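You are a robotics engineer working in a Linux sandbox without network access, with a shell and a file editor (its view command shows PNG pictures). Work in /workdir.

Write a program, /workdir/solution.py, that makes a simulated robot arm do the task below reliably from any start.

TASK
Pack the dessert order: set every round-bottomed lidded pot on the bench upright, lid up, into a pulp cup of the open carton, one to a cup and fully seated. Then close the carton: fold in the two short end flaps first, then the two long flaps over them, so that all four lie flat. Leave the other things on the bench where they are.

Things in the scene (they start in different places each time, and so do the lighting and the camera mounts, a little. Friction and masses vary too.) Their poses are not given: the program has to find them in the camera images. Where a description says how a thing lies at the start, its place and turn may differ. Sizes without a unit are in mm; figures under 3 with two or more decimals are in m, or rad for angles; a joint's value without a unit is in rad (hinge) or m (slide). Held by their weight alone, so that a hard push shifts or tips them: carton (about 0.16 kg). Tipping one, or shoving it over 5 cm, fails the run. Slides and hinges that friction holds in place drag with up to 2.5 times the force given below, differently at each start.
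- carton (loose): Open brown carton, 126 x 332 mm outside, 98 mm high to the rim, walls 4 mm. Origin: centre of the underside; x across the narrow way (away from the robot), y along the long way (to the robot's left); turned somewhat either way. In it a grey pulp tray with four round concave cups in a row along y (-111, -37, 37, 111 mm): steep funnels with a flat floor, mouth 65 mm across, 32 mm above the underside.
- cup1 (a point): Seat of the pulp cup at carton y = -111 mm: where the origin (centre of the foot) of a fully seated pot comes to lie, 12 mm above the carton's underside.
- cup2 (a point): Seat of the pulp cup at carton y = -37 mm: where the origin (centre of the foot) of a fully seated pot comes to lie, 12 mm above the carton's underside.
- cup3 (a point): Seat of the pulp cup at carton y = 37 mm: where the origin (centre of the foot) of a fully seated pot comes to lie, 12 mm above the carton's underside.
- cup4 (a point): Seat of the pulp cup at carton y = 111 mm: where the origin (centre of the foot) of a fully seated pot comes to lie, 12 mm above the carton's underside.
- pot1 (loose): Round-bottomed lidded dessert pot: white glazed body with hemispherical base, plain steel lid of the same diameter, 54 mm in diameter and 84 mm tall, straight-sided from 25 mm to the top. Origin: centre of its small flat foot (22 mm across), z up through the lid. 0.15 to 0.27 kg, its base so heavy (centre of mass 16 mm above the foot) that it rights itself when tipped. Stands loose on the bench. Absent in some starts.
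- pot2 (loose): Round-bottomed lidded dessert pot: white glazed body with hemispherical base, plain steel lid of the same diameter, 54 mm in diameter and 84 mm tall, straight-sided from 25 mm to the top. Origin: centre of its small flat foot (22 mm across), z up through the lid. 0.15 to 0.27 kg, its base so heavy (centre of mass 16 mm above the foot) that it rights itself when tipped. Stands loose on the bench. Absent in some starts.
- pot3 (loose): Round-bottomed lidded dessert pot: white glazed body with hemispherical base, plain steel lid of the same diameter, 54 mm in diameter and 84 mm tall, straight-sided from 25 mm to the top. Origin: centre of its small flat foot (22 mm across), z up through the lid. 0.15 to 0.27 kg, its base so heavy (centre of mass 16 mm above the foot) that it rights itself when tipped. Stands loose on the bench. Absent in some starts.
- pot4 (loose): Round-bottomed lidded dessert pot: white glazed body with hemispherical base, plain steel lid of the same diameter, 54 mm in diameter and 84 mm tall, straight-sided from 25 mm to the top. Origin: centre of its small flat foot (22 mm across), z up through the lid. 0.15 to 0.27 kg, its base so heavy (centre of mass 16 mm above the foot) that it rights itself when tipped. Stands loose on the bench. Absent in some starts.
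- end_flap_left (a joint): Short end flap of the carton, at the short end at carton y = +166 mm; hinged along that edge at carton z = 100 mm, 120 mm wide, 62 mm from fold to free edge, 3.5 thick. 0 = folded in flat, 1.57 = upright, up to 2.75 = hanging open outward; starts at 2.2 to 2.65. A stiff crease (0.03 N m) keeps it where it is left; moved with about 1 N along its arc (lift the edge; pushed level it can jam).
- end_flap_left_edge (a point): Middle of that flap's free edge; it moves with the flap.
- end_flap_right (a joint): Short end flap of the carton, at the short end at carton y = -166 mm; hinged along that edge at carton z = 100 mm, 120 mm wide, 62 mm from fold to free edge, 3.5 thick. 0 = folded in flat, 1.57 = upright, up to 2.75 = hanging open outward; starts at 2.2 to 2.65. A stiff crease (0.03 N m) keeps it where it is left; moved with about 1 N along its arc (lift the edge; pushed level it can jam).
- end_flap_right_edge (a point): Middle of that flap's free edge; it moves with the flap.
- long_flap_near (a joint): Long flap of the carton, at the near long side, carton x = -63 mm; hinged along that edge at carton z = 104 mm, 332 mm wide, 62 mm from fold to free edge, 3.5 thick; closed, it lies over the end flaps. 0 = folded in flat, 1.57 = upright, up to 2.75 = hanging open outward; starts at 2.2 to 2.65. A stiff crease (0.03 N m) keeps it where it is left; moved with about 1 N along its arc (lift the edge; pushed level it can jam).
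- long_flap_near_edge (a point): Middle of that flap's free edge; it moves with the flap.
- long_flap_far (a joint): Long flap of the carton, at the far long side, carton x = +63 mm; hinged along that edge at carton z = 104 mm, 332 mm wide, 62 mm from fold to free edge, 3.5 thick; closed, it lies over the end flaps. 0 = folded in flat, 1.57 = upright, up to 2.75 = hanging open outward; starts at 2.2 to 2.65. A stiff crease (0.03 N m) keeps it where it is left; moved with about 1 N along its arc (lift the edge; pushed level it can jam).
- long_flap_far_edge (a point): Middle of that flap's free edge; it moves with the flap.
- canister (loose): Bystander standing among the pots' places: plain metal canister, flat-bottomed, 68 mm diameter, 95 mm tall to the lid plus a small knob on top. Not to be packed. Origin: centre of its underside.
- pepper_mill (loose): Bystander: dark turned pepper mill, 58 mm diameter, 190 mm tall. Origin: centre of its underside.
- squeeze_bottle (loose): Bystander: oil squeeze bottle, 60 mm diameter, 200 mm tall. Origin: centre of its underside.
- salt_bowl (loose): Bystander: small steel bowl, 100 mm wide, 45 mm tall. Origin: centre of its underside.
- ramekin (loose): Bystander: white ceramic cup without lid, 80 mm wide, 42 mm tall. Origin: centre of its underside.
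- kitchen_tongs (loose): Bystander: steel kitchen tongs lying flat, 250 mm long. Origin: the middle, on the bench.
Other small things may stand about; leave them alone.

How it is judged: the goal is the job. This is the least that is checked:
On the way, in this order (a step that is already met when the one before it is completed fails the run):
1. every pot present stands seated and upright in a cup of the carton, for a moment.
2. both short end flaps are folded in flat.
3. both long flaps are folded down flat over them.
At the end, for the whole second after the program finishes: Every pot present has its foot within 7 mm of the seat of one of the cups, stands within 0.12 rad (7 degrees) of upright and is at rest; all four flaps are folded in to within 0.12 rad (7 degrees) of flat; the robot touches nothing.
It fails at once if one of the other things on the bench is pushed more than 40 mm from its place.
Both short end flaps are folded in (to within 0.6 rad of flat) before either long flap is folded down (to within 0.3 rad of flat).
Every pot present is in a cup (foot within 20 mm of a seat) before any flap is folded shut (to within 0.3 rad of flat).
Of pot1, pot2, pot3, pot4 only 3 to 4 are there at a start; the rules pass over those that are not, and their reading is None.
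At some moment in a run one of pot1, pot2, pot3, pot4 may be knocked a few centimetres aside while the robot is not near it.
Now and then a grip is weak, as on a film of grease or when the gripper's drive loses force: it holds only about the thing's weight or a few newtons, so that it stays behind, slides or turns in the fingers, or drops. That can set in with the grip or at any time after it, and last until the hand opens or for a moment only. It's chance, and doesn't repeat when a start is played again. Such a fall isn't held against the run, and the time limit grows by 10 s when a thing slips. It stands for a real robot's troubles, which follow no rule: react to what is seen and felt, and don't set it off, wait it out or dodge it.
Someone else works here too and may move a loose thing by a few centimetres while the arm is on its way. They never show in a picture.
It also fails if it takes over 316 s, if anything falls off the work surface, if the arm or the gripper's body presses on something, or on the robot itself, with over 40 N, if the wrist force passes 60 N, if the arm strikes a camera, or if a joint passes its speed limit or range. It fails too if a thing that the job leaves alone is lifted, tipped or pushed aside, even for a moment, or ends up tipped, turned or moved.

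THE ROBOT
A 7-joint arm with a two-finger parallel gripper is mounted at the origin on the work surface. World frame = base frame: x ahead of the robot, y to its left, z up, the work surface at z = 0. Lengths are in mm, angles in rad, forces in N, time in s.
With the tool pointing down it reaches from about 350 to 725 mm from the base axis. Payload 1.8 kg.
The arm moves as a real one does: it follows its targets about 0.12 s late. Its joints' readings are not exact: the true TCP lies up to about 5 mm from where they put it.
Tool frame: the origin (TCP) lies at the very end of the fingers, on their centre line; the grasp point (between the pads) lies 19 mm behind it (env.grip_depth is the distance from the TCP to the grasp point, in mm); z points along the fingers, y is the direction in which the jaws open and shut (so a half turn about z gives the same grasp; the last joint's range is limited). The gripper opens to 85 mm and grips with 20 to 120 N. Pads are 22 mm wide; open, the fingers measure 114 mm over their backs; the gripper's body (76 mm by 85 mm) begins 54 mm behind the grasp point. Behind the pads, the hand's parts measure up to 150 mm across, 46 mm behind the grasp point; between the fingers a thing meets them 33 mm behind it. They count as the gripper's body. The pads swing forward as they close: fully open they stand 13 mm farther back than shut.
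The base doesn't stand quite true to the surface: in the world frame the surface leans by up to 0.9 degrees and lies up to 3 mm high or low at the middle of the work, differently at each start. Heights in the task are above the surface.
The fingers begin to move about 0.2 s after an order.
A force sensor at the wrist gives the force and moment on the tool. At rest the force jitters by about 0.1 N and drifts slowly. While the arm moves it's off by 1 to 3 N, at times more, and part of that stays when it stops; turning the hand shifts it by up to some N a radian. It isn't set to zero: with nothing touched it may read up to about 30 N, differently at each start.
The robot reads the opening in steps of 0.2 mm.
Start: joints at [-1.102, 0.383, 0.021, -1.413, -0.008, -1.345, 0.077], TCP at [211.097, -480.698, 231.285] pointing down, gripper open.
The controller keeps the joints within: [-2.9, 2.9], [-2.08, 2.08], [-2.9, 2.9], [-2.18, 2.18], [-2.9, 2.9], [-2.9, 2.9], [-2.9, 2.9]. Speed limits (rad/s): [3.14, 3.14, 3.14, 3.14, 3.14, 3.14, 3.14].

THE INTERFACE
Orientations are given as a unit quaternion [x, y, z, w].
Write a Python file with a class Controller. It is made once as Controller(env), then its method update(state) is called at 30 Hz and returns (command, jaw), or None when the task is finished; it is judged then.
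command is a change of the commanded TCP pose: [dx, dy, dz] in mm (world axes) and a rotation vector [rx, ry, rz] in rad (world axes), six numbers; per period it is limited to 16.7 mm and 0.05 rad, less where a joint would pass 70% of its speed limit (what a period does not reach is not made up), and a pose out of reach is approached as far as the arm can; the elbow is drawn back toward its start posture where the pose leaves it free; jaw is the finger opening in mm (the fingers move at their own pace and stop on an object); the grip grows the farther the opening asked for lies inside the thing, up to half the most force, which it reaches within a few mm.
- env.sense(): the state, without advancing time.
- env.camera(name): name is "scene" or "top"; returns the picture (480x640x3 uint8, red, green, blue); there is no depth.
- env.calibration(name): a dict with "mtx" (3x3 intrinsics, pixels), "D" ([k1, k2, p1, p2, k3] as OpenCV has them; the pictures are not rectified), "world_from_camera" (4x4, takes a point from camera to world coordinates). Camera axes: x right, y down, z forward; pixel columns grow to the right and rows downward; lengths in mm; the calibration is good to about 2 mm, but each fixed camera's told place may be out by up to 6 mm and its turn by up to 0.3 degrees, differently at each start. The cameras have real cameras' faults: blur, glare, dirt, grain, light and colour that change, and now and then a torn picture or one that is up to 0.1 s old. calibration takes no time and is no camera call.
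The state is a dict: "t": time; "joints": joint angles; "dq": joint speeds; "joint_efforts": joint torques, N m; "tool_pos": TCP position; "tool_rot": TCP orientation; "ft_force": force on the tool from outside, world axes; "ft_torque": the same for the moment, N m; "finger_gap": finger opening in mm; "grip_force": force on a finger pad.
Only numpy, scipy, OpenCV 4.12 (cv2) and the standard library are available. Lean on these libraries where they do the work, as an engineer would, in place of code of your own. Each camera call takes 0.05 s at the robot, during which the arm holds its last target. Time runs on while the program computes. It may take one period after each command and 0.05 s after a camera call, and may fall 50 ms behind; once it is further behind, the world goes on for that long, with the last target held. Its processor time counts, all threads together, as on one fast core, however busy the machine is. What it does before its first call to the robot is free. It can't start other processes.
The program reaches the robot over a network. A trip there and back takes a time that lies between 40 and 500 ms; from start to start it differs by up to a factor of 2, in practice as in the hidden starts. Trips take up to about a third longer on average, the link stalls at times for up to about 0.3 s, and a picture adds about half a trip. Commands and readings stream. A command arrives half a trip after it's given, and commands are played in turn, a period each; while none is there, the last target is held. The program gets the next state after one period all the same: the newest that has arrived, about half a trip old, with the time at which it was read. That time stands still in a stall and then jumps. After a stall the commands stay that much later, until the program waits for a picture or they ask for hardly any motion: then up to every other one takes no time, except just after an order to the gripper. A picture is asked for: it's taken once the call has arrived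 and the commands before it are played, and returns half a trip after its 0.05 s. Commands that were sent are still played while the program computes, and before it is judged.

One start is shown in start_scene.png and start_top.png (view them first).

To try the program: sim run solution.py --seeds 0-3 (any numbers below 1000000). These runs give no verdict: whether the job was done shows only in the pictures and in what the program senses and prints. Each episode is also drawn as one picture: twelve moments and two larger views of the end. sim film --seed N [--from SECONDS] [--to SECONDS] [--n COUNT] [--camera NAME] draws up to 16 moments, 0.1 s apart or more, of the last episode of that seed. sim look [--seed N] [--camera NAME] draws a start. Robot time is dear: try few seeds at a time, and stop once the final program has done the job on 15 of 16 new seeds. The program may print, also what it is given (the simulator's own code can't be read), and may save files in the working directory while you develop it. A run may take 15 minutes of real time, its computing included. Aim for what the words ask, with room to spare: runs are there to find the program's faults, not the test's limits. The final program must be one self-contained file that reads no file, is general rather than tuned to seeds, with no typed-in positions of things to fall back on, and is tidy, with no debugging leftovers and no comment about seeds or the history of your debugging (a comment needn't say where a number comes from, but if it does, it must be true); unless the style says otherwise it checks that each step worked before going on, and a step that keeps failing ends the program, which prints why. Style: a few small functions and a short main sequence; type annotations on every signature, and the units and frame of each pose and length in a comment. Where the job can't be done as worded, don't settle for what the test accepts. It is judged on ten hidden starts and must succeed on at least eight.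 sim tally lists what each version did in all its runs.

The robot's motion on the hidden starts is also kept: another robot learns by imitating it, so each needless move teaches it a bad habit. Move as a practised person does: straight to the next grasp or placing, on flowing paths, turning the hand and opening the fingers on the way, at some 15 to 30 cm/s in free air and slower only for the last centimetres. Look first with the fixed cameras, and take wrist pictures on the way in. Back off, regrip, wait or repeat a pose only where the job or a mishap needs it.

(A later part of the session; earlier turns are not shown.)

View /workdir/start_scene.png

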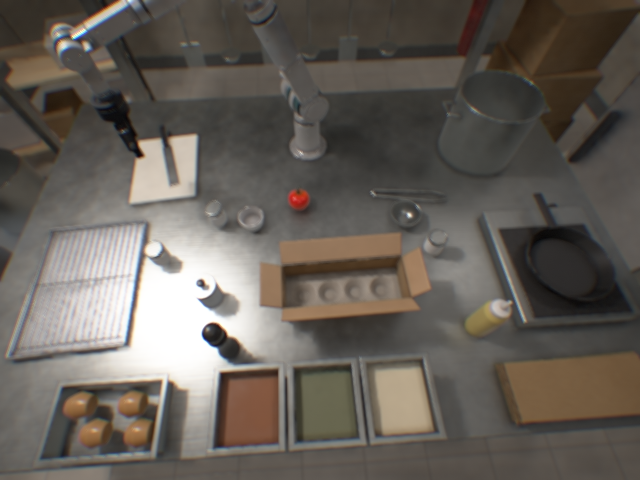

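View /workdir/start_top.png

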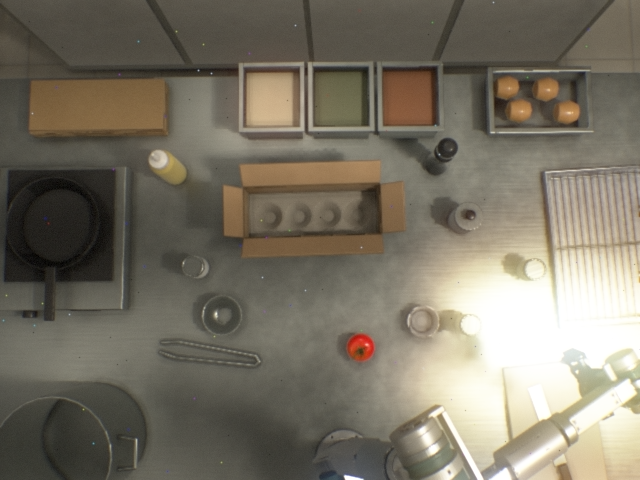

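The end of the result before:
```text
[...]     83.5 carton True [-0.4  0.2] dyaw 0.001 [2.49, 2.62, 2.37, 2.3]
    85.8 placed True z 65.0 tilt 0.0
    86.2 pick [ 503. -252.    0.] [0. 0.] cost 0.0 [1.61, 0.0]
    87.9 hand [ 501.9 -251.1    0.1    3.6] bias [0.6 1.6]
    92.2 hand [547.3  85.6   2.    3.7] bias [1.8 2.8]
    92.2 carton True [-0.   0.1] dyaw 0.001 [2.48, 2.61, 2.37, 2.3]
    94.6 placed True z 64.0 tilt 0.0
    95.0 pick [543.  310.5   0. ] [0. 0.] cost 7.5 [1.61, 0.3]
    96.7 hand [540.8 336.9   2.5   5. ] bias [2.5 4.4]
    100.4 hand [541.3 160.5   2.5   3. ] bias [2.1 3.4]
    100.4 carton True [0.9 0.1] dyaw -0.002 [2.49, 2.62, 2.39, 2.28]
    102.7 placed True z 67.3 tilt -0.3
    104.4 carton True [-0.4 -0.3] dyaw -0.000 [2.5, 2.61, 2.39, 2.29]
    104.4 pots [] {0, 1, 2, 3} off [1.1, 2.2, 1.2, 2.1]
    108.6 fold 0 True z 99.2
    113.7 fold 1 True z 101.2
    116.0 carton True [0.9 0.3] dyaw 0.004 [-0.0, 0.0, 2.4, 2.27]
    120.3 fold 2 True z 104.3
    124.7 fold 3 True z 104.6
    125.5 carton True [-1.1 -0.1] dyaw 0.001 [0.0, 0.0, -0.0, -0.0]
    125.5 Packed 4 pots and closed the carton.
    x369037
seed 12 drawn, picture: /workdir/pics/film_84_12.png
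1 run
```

```bash
cd /workdir && sim tally | tail -6; awk 'length>120{print FILENAME": "FNR": "length}' solution.py; wc -l solution.py; python3 -m pyflakes solution.py; sed -n '600,1010p' solution.py
```

```text
version 10, dev.py: 4 runs, on seeds 1,3,20,23; peak wrist force 14 N, highest fall 0 mm, largest shift of a thing to be left alone 0 mm
version 11, dev.py: 4 runs, on seeds 7,9,23,36; peak wrist force 16 N, highest fall 0 mm, largest shift of a thing to be left alone 0 mm
version 12, dev.py: 3 runs, on seeds 1,7,36; peak wrist force 14 N, highest fall 0 mm, largest shift of a thing to be left alone 0 mm
version 13, dev.py: 1 runs, on seeds 12; peak wrist force 14 N, highest fall 120 mm, largest shift of a thing to be left alone 0 mm
version 14, dev.py: 1 runs, on seeds 12; peak wrist force 17 N, highest fall 120 mm, largest shift of a thing to be left alone 0 mm
The program as it stands hasn't run.
solution.py: 260: 122
solution.py: 319: 122
solution.py: 398: 121
solution.py: 700: 123
solution.py: 861: 121
997 solution.py
    return pose - np.r_[attitude(pose).apply(distance * UP), 0, 0]


def overreach(pose: Array) -> float:
    """How far (mm) the wrist would have to go beyond its comfortable range for this pose."""
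    span = np.linalg.norm(pose[:3] - attitude(pose).apply(WRIST_TO_TCP * UP) - SHOULDER)
    return max(span - 785, 390 - span, 0)


def route(start: Array, goal: Array, discs: Array, headroom: float = 28, jaw: float | None = None) -> list[Leg]:
    """The lowest arch from start to goal, or as near above it, that keeps the TCP headroom mm over all discs.

    The jaw order (mm) is given once the hand has risen clear.
    """
    share = np.linspace(0, 1, 30)
    line = start + np.outer(share, goal - start)
    near = apart(line[:, None], discs) < discs[:, 3] + 65
    line[:, 2] = np.maximum(line[:, 2], np.where(near, discs[:, 2], 50).max(1) + headroom)
    hull = spatial.ConvexHull(np.r_[np.column_stack([share, line[:, 2]]), [[0, 0], [1, 0]]]).vertices
    return [Leg(line[i], FAST, jaw if i else None) for i in sorted(hull) if i < len(line)]


# ---------------------------------------------------------------- the job

class Controller:
    def __init__(self, env: Any) -> None:
        self.env, self.arm = env, Arm(env.sense())
        self.top, self.scene = (Camera(name, env.calibration(name)) for name in ("top", "scene"))
        self.carton = Carton(np.zeros(3), 0.0, np.zeros(4))
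        self.bystanders: list[Thing] = []
        self.loose: list[Thing] = []  # pots still to be packed
        self.filled: set[int] = set()  # cups that hold a seated pot
        self.placed: set[int] = set()  # cups in which a pot was set down, rather than dropped
        self.vacated: list[Array] = []  # poses at which pots were taken from the bench
        self.grip_tilt = 0.0  # rad, the hand's tilt at which the held pot is upright
        self.sightings: list[Array] = []  # mm, base frame: where the hand was, and how far off it was seen
        self.steps = self.main()

    def update(self, state: dict[str, Any]) -> Command | None:
        self.arm.state = state
        try:
            return next(self.steps, None)
        except Failure as failure:
            print(f"Stopped: {failure}")
            return None

    def main(self) -> Steps:
        yield from self.first_look()
        yield from self.pack_pots()
        yield from self.fold_pair((LEFT, RIGHT), lambda: self.flap_start(NEAR))
        yield from self.fold_pair((NEAR, FAR), lambda: self.arm.pose + 90 * RISE)
        print(f"Packed {len(self.filled)} pots and closed the carton.")

    # ---- looking

    def look(self, *cameras: Camera, frames: int = 1) -> Steps:
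        """Let the arm come to rest and take a view with each camera, the median of some frames."""
        arm = self.arm
        yield from arm.wait(0.6, arm.is_still)
        pictures = [np.median([self.env.camera(c.name) for _ in range(frames)], axis=0) for c in cameras]
        arm.resume_from(self.env.sense())
        solids = arm_solids(arm.pose, arm.state["finger_gap"])
        return [View(camera, rgb, solids) for camera, rgb in zip(cameras, pictures)]

    def first_look(self) -> Steps:
        """Find everything from the start pose, and line the scene camera up with the top one on the carton."""
        for _ in range(TRIES):
            views = (yield from self.look(self.top, frames=3)) + (yield from self.look(self.scene))
            rough = fit_carton(views[:1], spot_carton(views[0]), (8, 4))[0]
            self.carton, shift, share = fit_carton(views, rough, (8, 4, 2.5), slack=4)
            if share > 0.55:
                self.scene.pos -= shift
                self.track_hand(views[0])
                self.bystanders = find_bystanders(views)
                return self.sort_pots(views)
        raise Failure("the carton cannot be made out")

    def track_hand(self, view: View) -> None:
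        """Correct the shift between the robot's readings and the cameras by where the hand is seen."""
        arm = self.arm
        seen = arm.bias + hand_offset(view, arm.pose, arm.state["finger_gap"])
        self.sightings.append(np.r_[arm.state["tool_pos"][:2], seen[:2]])
        arm.bias = smooth_offset(np.array(self.sightings), arm.state["tool_pos"])
        arm.resume_from(arm.state)

    def track_carton(self, views: list[View], unsure: Iterable[int] = ()) -> bool:
        """Update the carton's pose and flap angles, the unsure flaps' from scratch; returns whether it was made out."""
        for reaches in ((4, 2.5), (20, 12, 6, 2.5)):
            carton, _, share = fit_carton(views, self.carton, reaches)
            if share > 0.55:
                for flap in unsure:
                    carton = reread_flap(views, carton, flap)
                self.carton = carton
                return True
        return False

    def sort_pots(self, views: list[View]) -> None:
        """Find the pots, and tell those seated in a cup from those still to be packed."""
        seats, top = self.carton.to_bench(SEATS), views[0]
        clear = top.clear * self.top.clear_of(self.carton.faces()[:4])
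        pots = [pot for pot in find_pots(views, self.carton, self.bystanders) if self.in_sight(pot.foot, top.clear) > 0.85]
        unseen = [pot for pot in self.loose
                  if self.in_sight(pot.foot, clear) < 0.9 and all(apart(pot.foot, other.foot) > 45 for other in pots)]
        self.loose, self.filled = [], {cup for cup in self.filled if self.in_sight(seats[cup], clear) < 0.9}
        for pot in pots:
            cup = int(apart(pot.foot, seats).argmin())
            if pot.foot[2] == 0:
                self.loose.append(pot)
            elif apart(pot.foot, seats[cup]) < (5.5 if cup in self.placed else 3.5):
                self.filled.add(cup)
            elif cup not in self.filled:
                self.loose.append(pot.leaning_from(seats[cup]))
        self.loose = (self.loose + unseen)[:len(SEATS) - len(self.filled)]

    def in_sight(self, feet: Array, clear: Array, radius: float = POT_RADIUS, camera: Camera | None = None) -> float:
        """The least share that a camera (the top one) sees of discs of radius mm, lid high over feet (bench frame)."""
        discs = feet.reshape(-1, 1, 3) + POT_HEIGHT * UP + radius * np.r_[0.4 * CIRCLE, CIRCLE]
        return sample(clear, (camera or self.top).project(discs)).mean(1).min()

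    def viewpoint(self, near: Array, feet: Array, radius: float) -> Array:
        """The pose closest to near from which the arm leaves radius mm around feet (bench frame) in sight."""
        for distance in (0, 40, 80, 120, 170, 230):
            poses = [near + np.r_[distance * way, 0, 0] for way in CIRCLE[::6 if distance else 48]]
            for pose in sorted(poses, key=lambda p: apart(p, self.arm.pose)):
                clear = self.top.clear_of(arm_solids(pose, self.arm.jaw))
                if overreach(pose) == 0 and self.in_sight(feet, clear, radius) > 0.92:
                    return pose
        return near

    def survey(self, feet: Array, radius: float) -> Steps:
        """Clear the top camera's view of radius mm around feet (bench frame) and find the pots anew, at rest."""
        near = np.r_[self.arm.pose[:2], max(self.arm.pose[2], 200), self.arm.pose[3], 0]
        yield from self.travel(self.viewpoint(near, feet, radius))
        before = None
        for _ in range(3 * TRIES):
            views = (yield from self.look(self.top, frames=2)) + (yield from self.look(self.scene))
            self.track_carton(views, unsure=np.flatnonzero(self.carton.angles < 2.05))
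            self.sort_pots(views)
            now = np.array([pot.foot for pot in self.loose]).reshape(-1, 3)
            if before is not None and len(now) == len(before) and all(apart(foot, before).min() < 3.5 for foot in now):
                return
            before = now

    # ---- moving about

    def obstacles(self, without: Thing | None = None) -> Array:
        """Top discs [x, y, z, radius] (mm, bench frame) of all that the hand must keep clear of."""
        packed = [Thing(self.carton.to_bench(SEATS[cup])) for cup in self.filled]
        things = [thing.disc() for thing in self.bystanders + self.loose + packed if thing is not without]
        return np.r_[things, self.carton.discs().reshape(-1, 4)]

    def travel(self, goal: Array, jaw: float | None = None) -> Steps:
        """Arch over everything to the pose goal with an empty hand, setting the jaws (mm) on the way."""
        yield from self.arm.move(route(self.arm.pose, goal, self.obstacles(), jaw=jaw))

    # ---- packing

    def pack_pots(self) -> Steps:
        """Pack pots until a look from beside the first flap shows them all seated."""
        count = max(3, len(self.loose))
        for _ in range(len(SEATS) + 3 * TRIES):
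            if self.loose:
                yield from self.pack_next()
            if not self.loose:
                yield from self.travel(self.flap_start(LEFT), jaw=0)
                views = yield from self.look(self.top, self.scene)
                self.track_carton(views)
                self.sort_pots(views)
                if self.loose or len(self.filled) < count:
                    yield from self.survey(self.carton.to_bench(SEATS), 40)
            if not self.loose and len(self.filled) >= count:
                return
            if not self.loose:
                yield from self.search(count)
        raise Failure(f"only {len(self.filled)} of {count} pots could be seated")

    def search(self, count: int) -> Steps:
        """Look for a missing pot: first from aside, then under one flap after the other."""
        yield from self.survey(self.carton.pos, 260)
        for flap in range(4):
            if len(self.loose) + len(self.filled) < count and self.carton.angles[flap] > 2.05:
                yield from self.raise_flap(flap, self.carton.to_bench(FLAP_HINGE[flap] * [1.3, 1.3, 0]))
        if len(self.loose) + len(self.filled) < count:
            raise Failure("a pot cannot be found")

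    def best_grasp(self, pot: Thing) -> tuple[float, Array]:
        """The cost and pose of the best grasp: room around the hand first, then an upright hand and little turning."""
        discs = self.obstacles(without=pot)
        discs = discs[apart(discs, pot.foot) < 170]
        options = []
        for tilt in (0, -0.3, 0.3):
            for turn in np.linspace(0, np.pi, 18, endpoint=False):
                pose, skew = pot.grasp(self.carton.yaw + np.pi / 2 + turn)
                pose[4] += tilt
                room = clearance(pose, pot.opening(), discs) - overreach(pose)
                cramped = max(18 - room, 0) + max(4 - room, 0)
                options.append((cramped + 25 * abs(tilt) + 30 * skew + 2 * min(turn, np.pi - turn), pose))
            if min(cost for cost, _ in options) < 7:
                break
        return min(options, key=lambda option: option[0])

    def covering_flap(self, pot: Thing) -> int | None:
        """The hanging flap that leaves the hand no room at a pot on the bench, if any."""
        grasp = self.best_grasp(pot)[1]
        room = np.array([clearance(grasp, JAW_OPEN, discs) for discs in self.carton.discs()])
        room[self.carton.angles < 2.05] = np.inf
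        return int(room.argmin()) if pot.foot[2] == 0 and room.min() < 4 else None

    def pack_next(self) -> Steps:
        """Pack the handiest pot. After any mishap the pots are surveyed, ready for another try."""
        def effort(pot: Thing) -> float:
            """Pots that lean in a cup come first; covered ones last, when the carton is too heavy to slide."""
            way = 10 * self.best_grasp(pot)[0] + 0.4 * apart(pot.foot, self.arm.pose) + 0.5 * pot.foot[1]
            return way + 1000 * (self.covering_flap(pot) is not None) - 1000 * (pot.foot[2] > 0)

        pot = min(self.loose, key=effort)
        flap = self.covering_flap(pot)
        if flap is not None:
            yield from self.raise_flap(flap, pot.foot)
        elif not (yield from self.pick(pot)):
            yield from self.survey(pot.foot, 70)
        else:
            packed = yield from (self.place() if pot.foot[2] == 0 else self.stand_on_bench())
            if not self.arm.is_holding():
                print("Lost the pot; looking for it.")
            yield from self.arm.let_go()
            if not packed:
                yield from self.survey(self.arm.position() * [1, 1, 0], 130)

    def pick(self, pot: Thing) -> Steps:
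        """Go to a pot, check that it and its neighbours have not moved, and grip it; returns success."""
        arm = self.arm
        grasp = arm.nearest_yaw(self.best_grasp(pot)[1])
        if clearance(grasp, pot.opening(), self.obstacles(without=pot)) < -8 or overreach(grasp) > 20:
            raise Failure("a pot is out of reach or leaves no room to grasp it")
        hover = above = backed_off(grasp, 80 + 80 * abs(grasp[4]))
        past_carton = self.scene.clear_of(self.carton.faces())
        if pot.foot[2] == 0 and self.in_sight(pot.foot, past_carton, camera=self.scene) < 0.6:
            hover = self.viewpoint(above + 45 * RISE, pot.foot, 12)
        yield from self.travel(hover, jaw=pot.opening())
        scene, top = yield from self.look(self.scene, self.top)
        self.track_hand(top)
        if any(has_moved(p, [top, scene], self.carton) for p in self.loose if apart(p.foot, pot.foot) < 130):
            print("A pot has moved; looking again.")
            return False
        legs = route(arm.pose, above, self.obstacles()) if apart(arm.pose, above) > 20 else []
        legs += [Leg(above, MEDIUM), Leg(backed_off(grasp, 50), MEDIUM), Leg(backed_off(grasp, 4), SLOW),
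                 Leg(grasp, SLOW, JAW_GRIP)]
        if (yield from arm.move(legs, arm.pressed(9))) and (yield from arm.wait(1.5, arm.is_holding)):
            self.loose = [other for other in self.loose if other is not pot]
            self.vacated += [grasp] if pot.foot[2] == 0 else []
            self.grip_tilt = grasp[4] - pot.grasp(grasp[3])[0][4]
            return True
        print("The grasp failed; looking again.")
        arm.jaw = pot.opening()
        yield from arm.relax()
        return False

    def seat_pose(self, cup: int) -> Array:
        """The pose at which the held pot is seated in a cup, with the jaws across the carton."""
        foot = self.carton.to_bench(SEATS[cup])
        poses = [np.r_[foot + GRIP_HEIGHT * UP, self.carton.yaw + k * np.pi / 2, self.grip_tilt] for k in (-3, -1, 1, 3)]
        usable = [pose for pose in poses if abs(np.arctan2(foot[1], foot[0]) - pose[3]) < 2.6]
        end_flaps = self.carton.discs()[:2].reshape(-1, 4)
        return min(usable, key=lambda pose: abs(pose[3] - self.arm.pose[3]) + overreach(pose)
                   + 5 * (clearance(pose, JAW_RELEASE, end_flaps) < 3))

    def check_from_above(self) -> Steps:
        """Over the carton, update where the hand, the carton and any pot that has been moved are."""
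        views = yield from self.look(self.top)
        self.track_hand(views[0])
        if not self.track_carton(views) or any(has_moved(pot, views, self.carton) for pot in self.loose):
            print("Something has moved; looking again.")
            views = yield from self.look(self.top, self.scene)
            self.track_carton(views)
            self.sort_pots(views)

    def carry(self, goal: Array) -> Steps:
        """Arch over everything with the held pot to the pose goal; returns False if it is lost on the way."""
        legs = route(self.arm.pose, goal, self.obstacles(), GRIP_HEIGHT + 35)
        return (yield from self.arm.move(legs, lambda: not self.arm.is_holding()))

    def place(self) -> Steps:
        """Carry the held pot to the nearest free cup and seat it; returns False if it is lost."""
        arm = self.arm
        cup = min(set(range(len(SEATS))) - self.filled, key=lambda c: apart(self.seat_pose(c), arm.pose))
        for _ in range(TRIES):
            if not (yield from self.carry(self.seat_pose(cup) + 150 * RISE)):
                return False
            yield from self.check_from_above()
            seat = self.seat_pose(cup)
            yield from arm.set_down(seat)
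            if not arm.is_holding():
                return False
            if arm.position()[2] < seat[2] + 35:
                self.filled.add(cup)
                self.placed.add(cup)
                return True
        raise Failure("something is in the way of the cup")

    def stand_on_bench(self) -> Steps:
        """Set a pot that leaned in its cup down where one stood before, so that it rights itself."""
        def cost(pose: Array) -> float:
            return apart(pose, self.arm.pose) + 30 * max(18 - clearance(pose, JAW_OPEN, discs) + overreach(pose), 0)

        print("A pot leans in its cup; standing it on the bench to take it afresh.")
        discs = self.obstacles()
        spot = min((np.r_[self.arm.nearest_yaw(pose)[:4], self.grip_tilt] for pose in self.vacated), key=cost)
        if (yield from self.carry(spot + 115 * RISE)):
            yield from self.arm.set_down(spot)

    # ---- folding

    def flap_pose(self, flap: int, along: float, out: float, up: float) -> Array:
        """The pose with the shut fingers' inner lower edge at along, out and up (mm) from the hinge's middle."""
        point = FLAP_HINGE[flap] + along * FLAP_ALONG[flap] + (out + 11) * FLAP_OUT[flap] + up * UP
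        yaw = self.carton.yaw + np.arctan2(FLAP_OUT[flap, 1], FLAP_OUT[flap, 0])
        return np.r_[self.carton.to_bench(point), yaw, 0]

    def flap_sweep(self, flap: int) -> list[Array]:
        """Poses that scoop a flap up by its edge and roll it over, at the best place along it.

        The first is outside and below the edge, the sixth holds the flap standing, the last is just above flat.
        The fingers rise faster than the edge, so that they lift it rather than jam against it.
        """
        edge = -FLAP_LENGTH * np.cos(self.carton.angles[flap])
        outs = np.linspace(edge + 4, min(edge, -FLAP_LENGTH * np.cos(FLAP_STANDING)) + 2, 5)
        arc = [(out, max(np.sqrt(max(FLAP_LENGTH ** 2 - out ** 2, 0)) - 12 - 0.42 * out, -4)) for out in outs]
        arc.insert(0, (edge + 13, arc[0][1]))
        arc += [(2 * np.sin(a) - 50 * np.cos(a), 2 * np.cos(a) + 50 * np.sin(a))
                for a in np.linspace(min(self.carton.angles[flap] - 0.2, np.pi / 2), 0.14, 7)]
        discs = np.array([thing.disc() for thing in self.bystanders + self.loose])

        options = []
        for turn in (0, -0.5, 0.5, -1, 1):
            for along in np.linspace(-0.8, 0.8, 17) * FLAP_HALF_WIDTH[flap]:
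                pose = self.flap_pose(flap, along, *arc[0]) + [0, 0, 0, turn, 0]
                cost = max(15 - clearance(pose, 0, discs), 0) + overreach(pose + 55 * RISE)
                options.append((cost + 0.03 * abs(along) + 3 * abs(turn), along, self.arm.nearest_yaw(pose)[3]))
            if min(options)[0] < 3:
                break
        _, along, yaw = min(options)
        return [np.r_[self.flap_pose(flap, along, out, up)[:3], yaw, 0] for out, up in arc]

    def flap_start(self, flap: int) -> Array:
        return self.flap_sweep(flap)[0] + 55 * RISE

    def reach_under(self, flap: int) -> Steps:
        """Bring the shut fingers down outside a flap's edge; returns the rest of the sweep."""
        arm, sweep = self.arm, self.flap_sweep(flap)
        legs = route(arm.pose, sweep[0] + 55 * RISE, self.obstacles()) if apart(arm.pose, sweep[0]) > 30 else []
        if (yield from arm.move(legs + [Leg(sweep[0] + 45 * RISE, MEDIUM), Leg(sweep[0], MEDIUM)], arm.pressed(12))):
            return sweep[1:]
        yield from arm.relax()
        yield from arm.move([Leg(arm.pose + 60 * RISE, MEDIUM)])
        return []

    def raise_flap(self, flap: int, foot: Array) -> Steps:
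        """Stand a flap up and survey the place beneath it, around foot (mm, bench frame)."""
        print(f"Raising the {FLAP_NAMES[flap]} flap to get at a pot.")
        yield from self.travel(self.flap_start(flap), jaw=0)
        sweep = yield from self.reach_under(flap)
        if sweep:
            away = sweep[4] + np.r_[15 * FLAP_OUT[flap] @ self.carton.axes() + 35 * UP, 0, 0]
            yield from self.arm.move([Leg(pose, SLOW) for pose in sweep[:5]])
            yield from self.arm.move([Leg(away, MEDIUM)])
            self.carton = self.carton.with_angle(flap, FLAP_STANDING)
        yield from self.survey(foot, 45)

    def fold(self, flap: int) -> Steps:
        """Fold a flap in and press it until it lies firm; returns whether that happened at the height of flat."""
        sweep = yield from self.reach_under(flap)
        if not sweep:
            return False
        arm, flat = self.arm, FLAP_HINGE[flap, 2] + 2
        touched = arm.pressed(6)
        if (yield from arm.move([Leg(pose, SLOW) for pose in sweep], arm.pressed(10))):
            yield from arm.feel_down(flat - 10, touched)
        firm = touched() and abs(arm.position()[2] - flat) < 9
        yield from arm.relax()
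        self.carton = self.carton.with_angle(flap, 0)
        return firm

    def fold_pair(self, flaps: Sequence[int], afterwards: Callable[[], Array]) -> Steps:
        """Fold two flaps, check them from the pose the hand goes to afterwards, and redo what failed."""
        for _ in range(TRIES):
            before, firm = self.carton, {}
            for flap in flaps:
                firm[flap] = yield from self.fold(flap)
            yield from self.travel(afterwards())
            views = yield from self.look(self.top, self.scene)
            flaps = [flap for flap in flaps if flap_is_out(views, before, flap) or not firm[flap]]
            for flap in flaps:
                self.carton = self.carton.with_angle(flap, before.angles[flap])
            self.track_carton(views, unsure=flaps)
            if not flaps:
                return
        raise Failure(f"the {FLAP_NAMES[flaps[0]]} flap will not lie flat")
```

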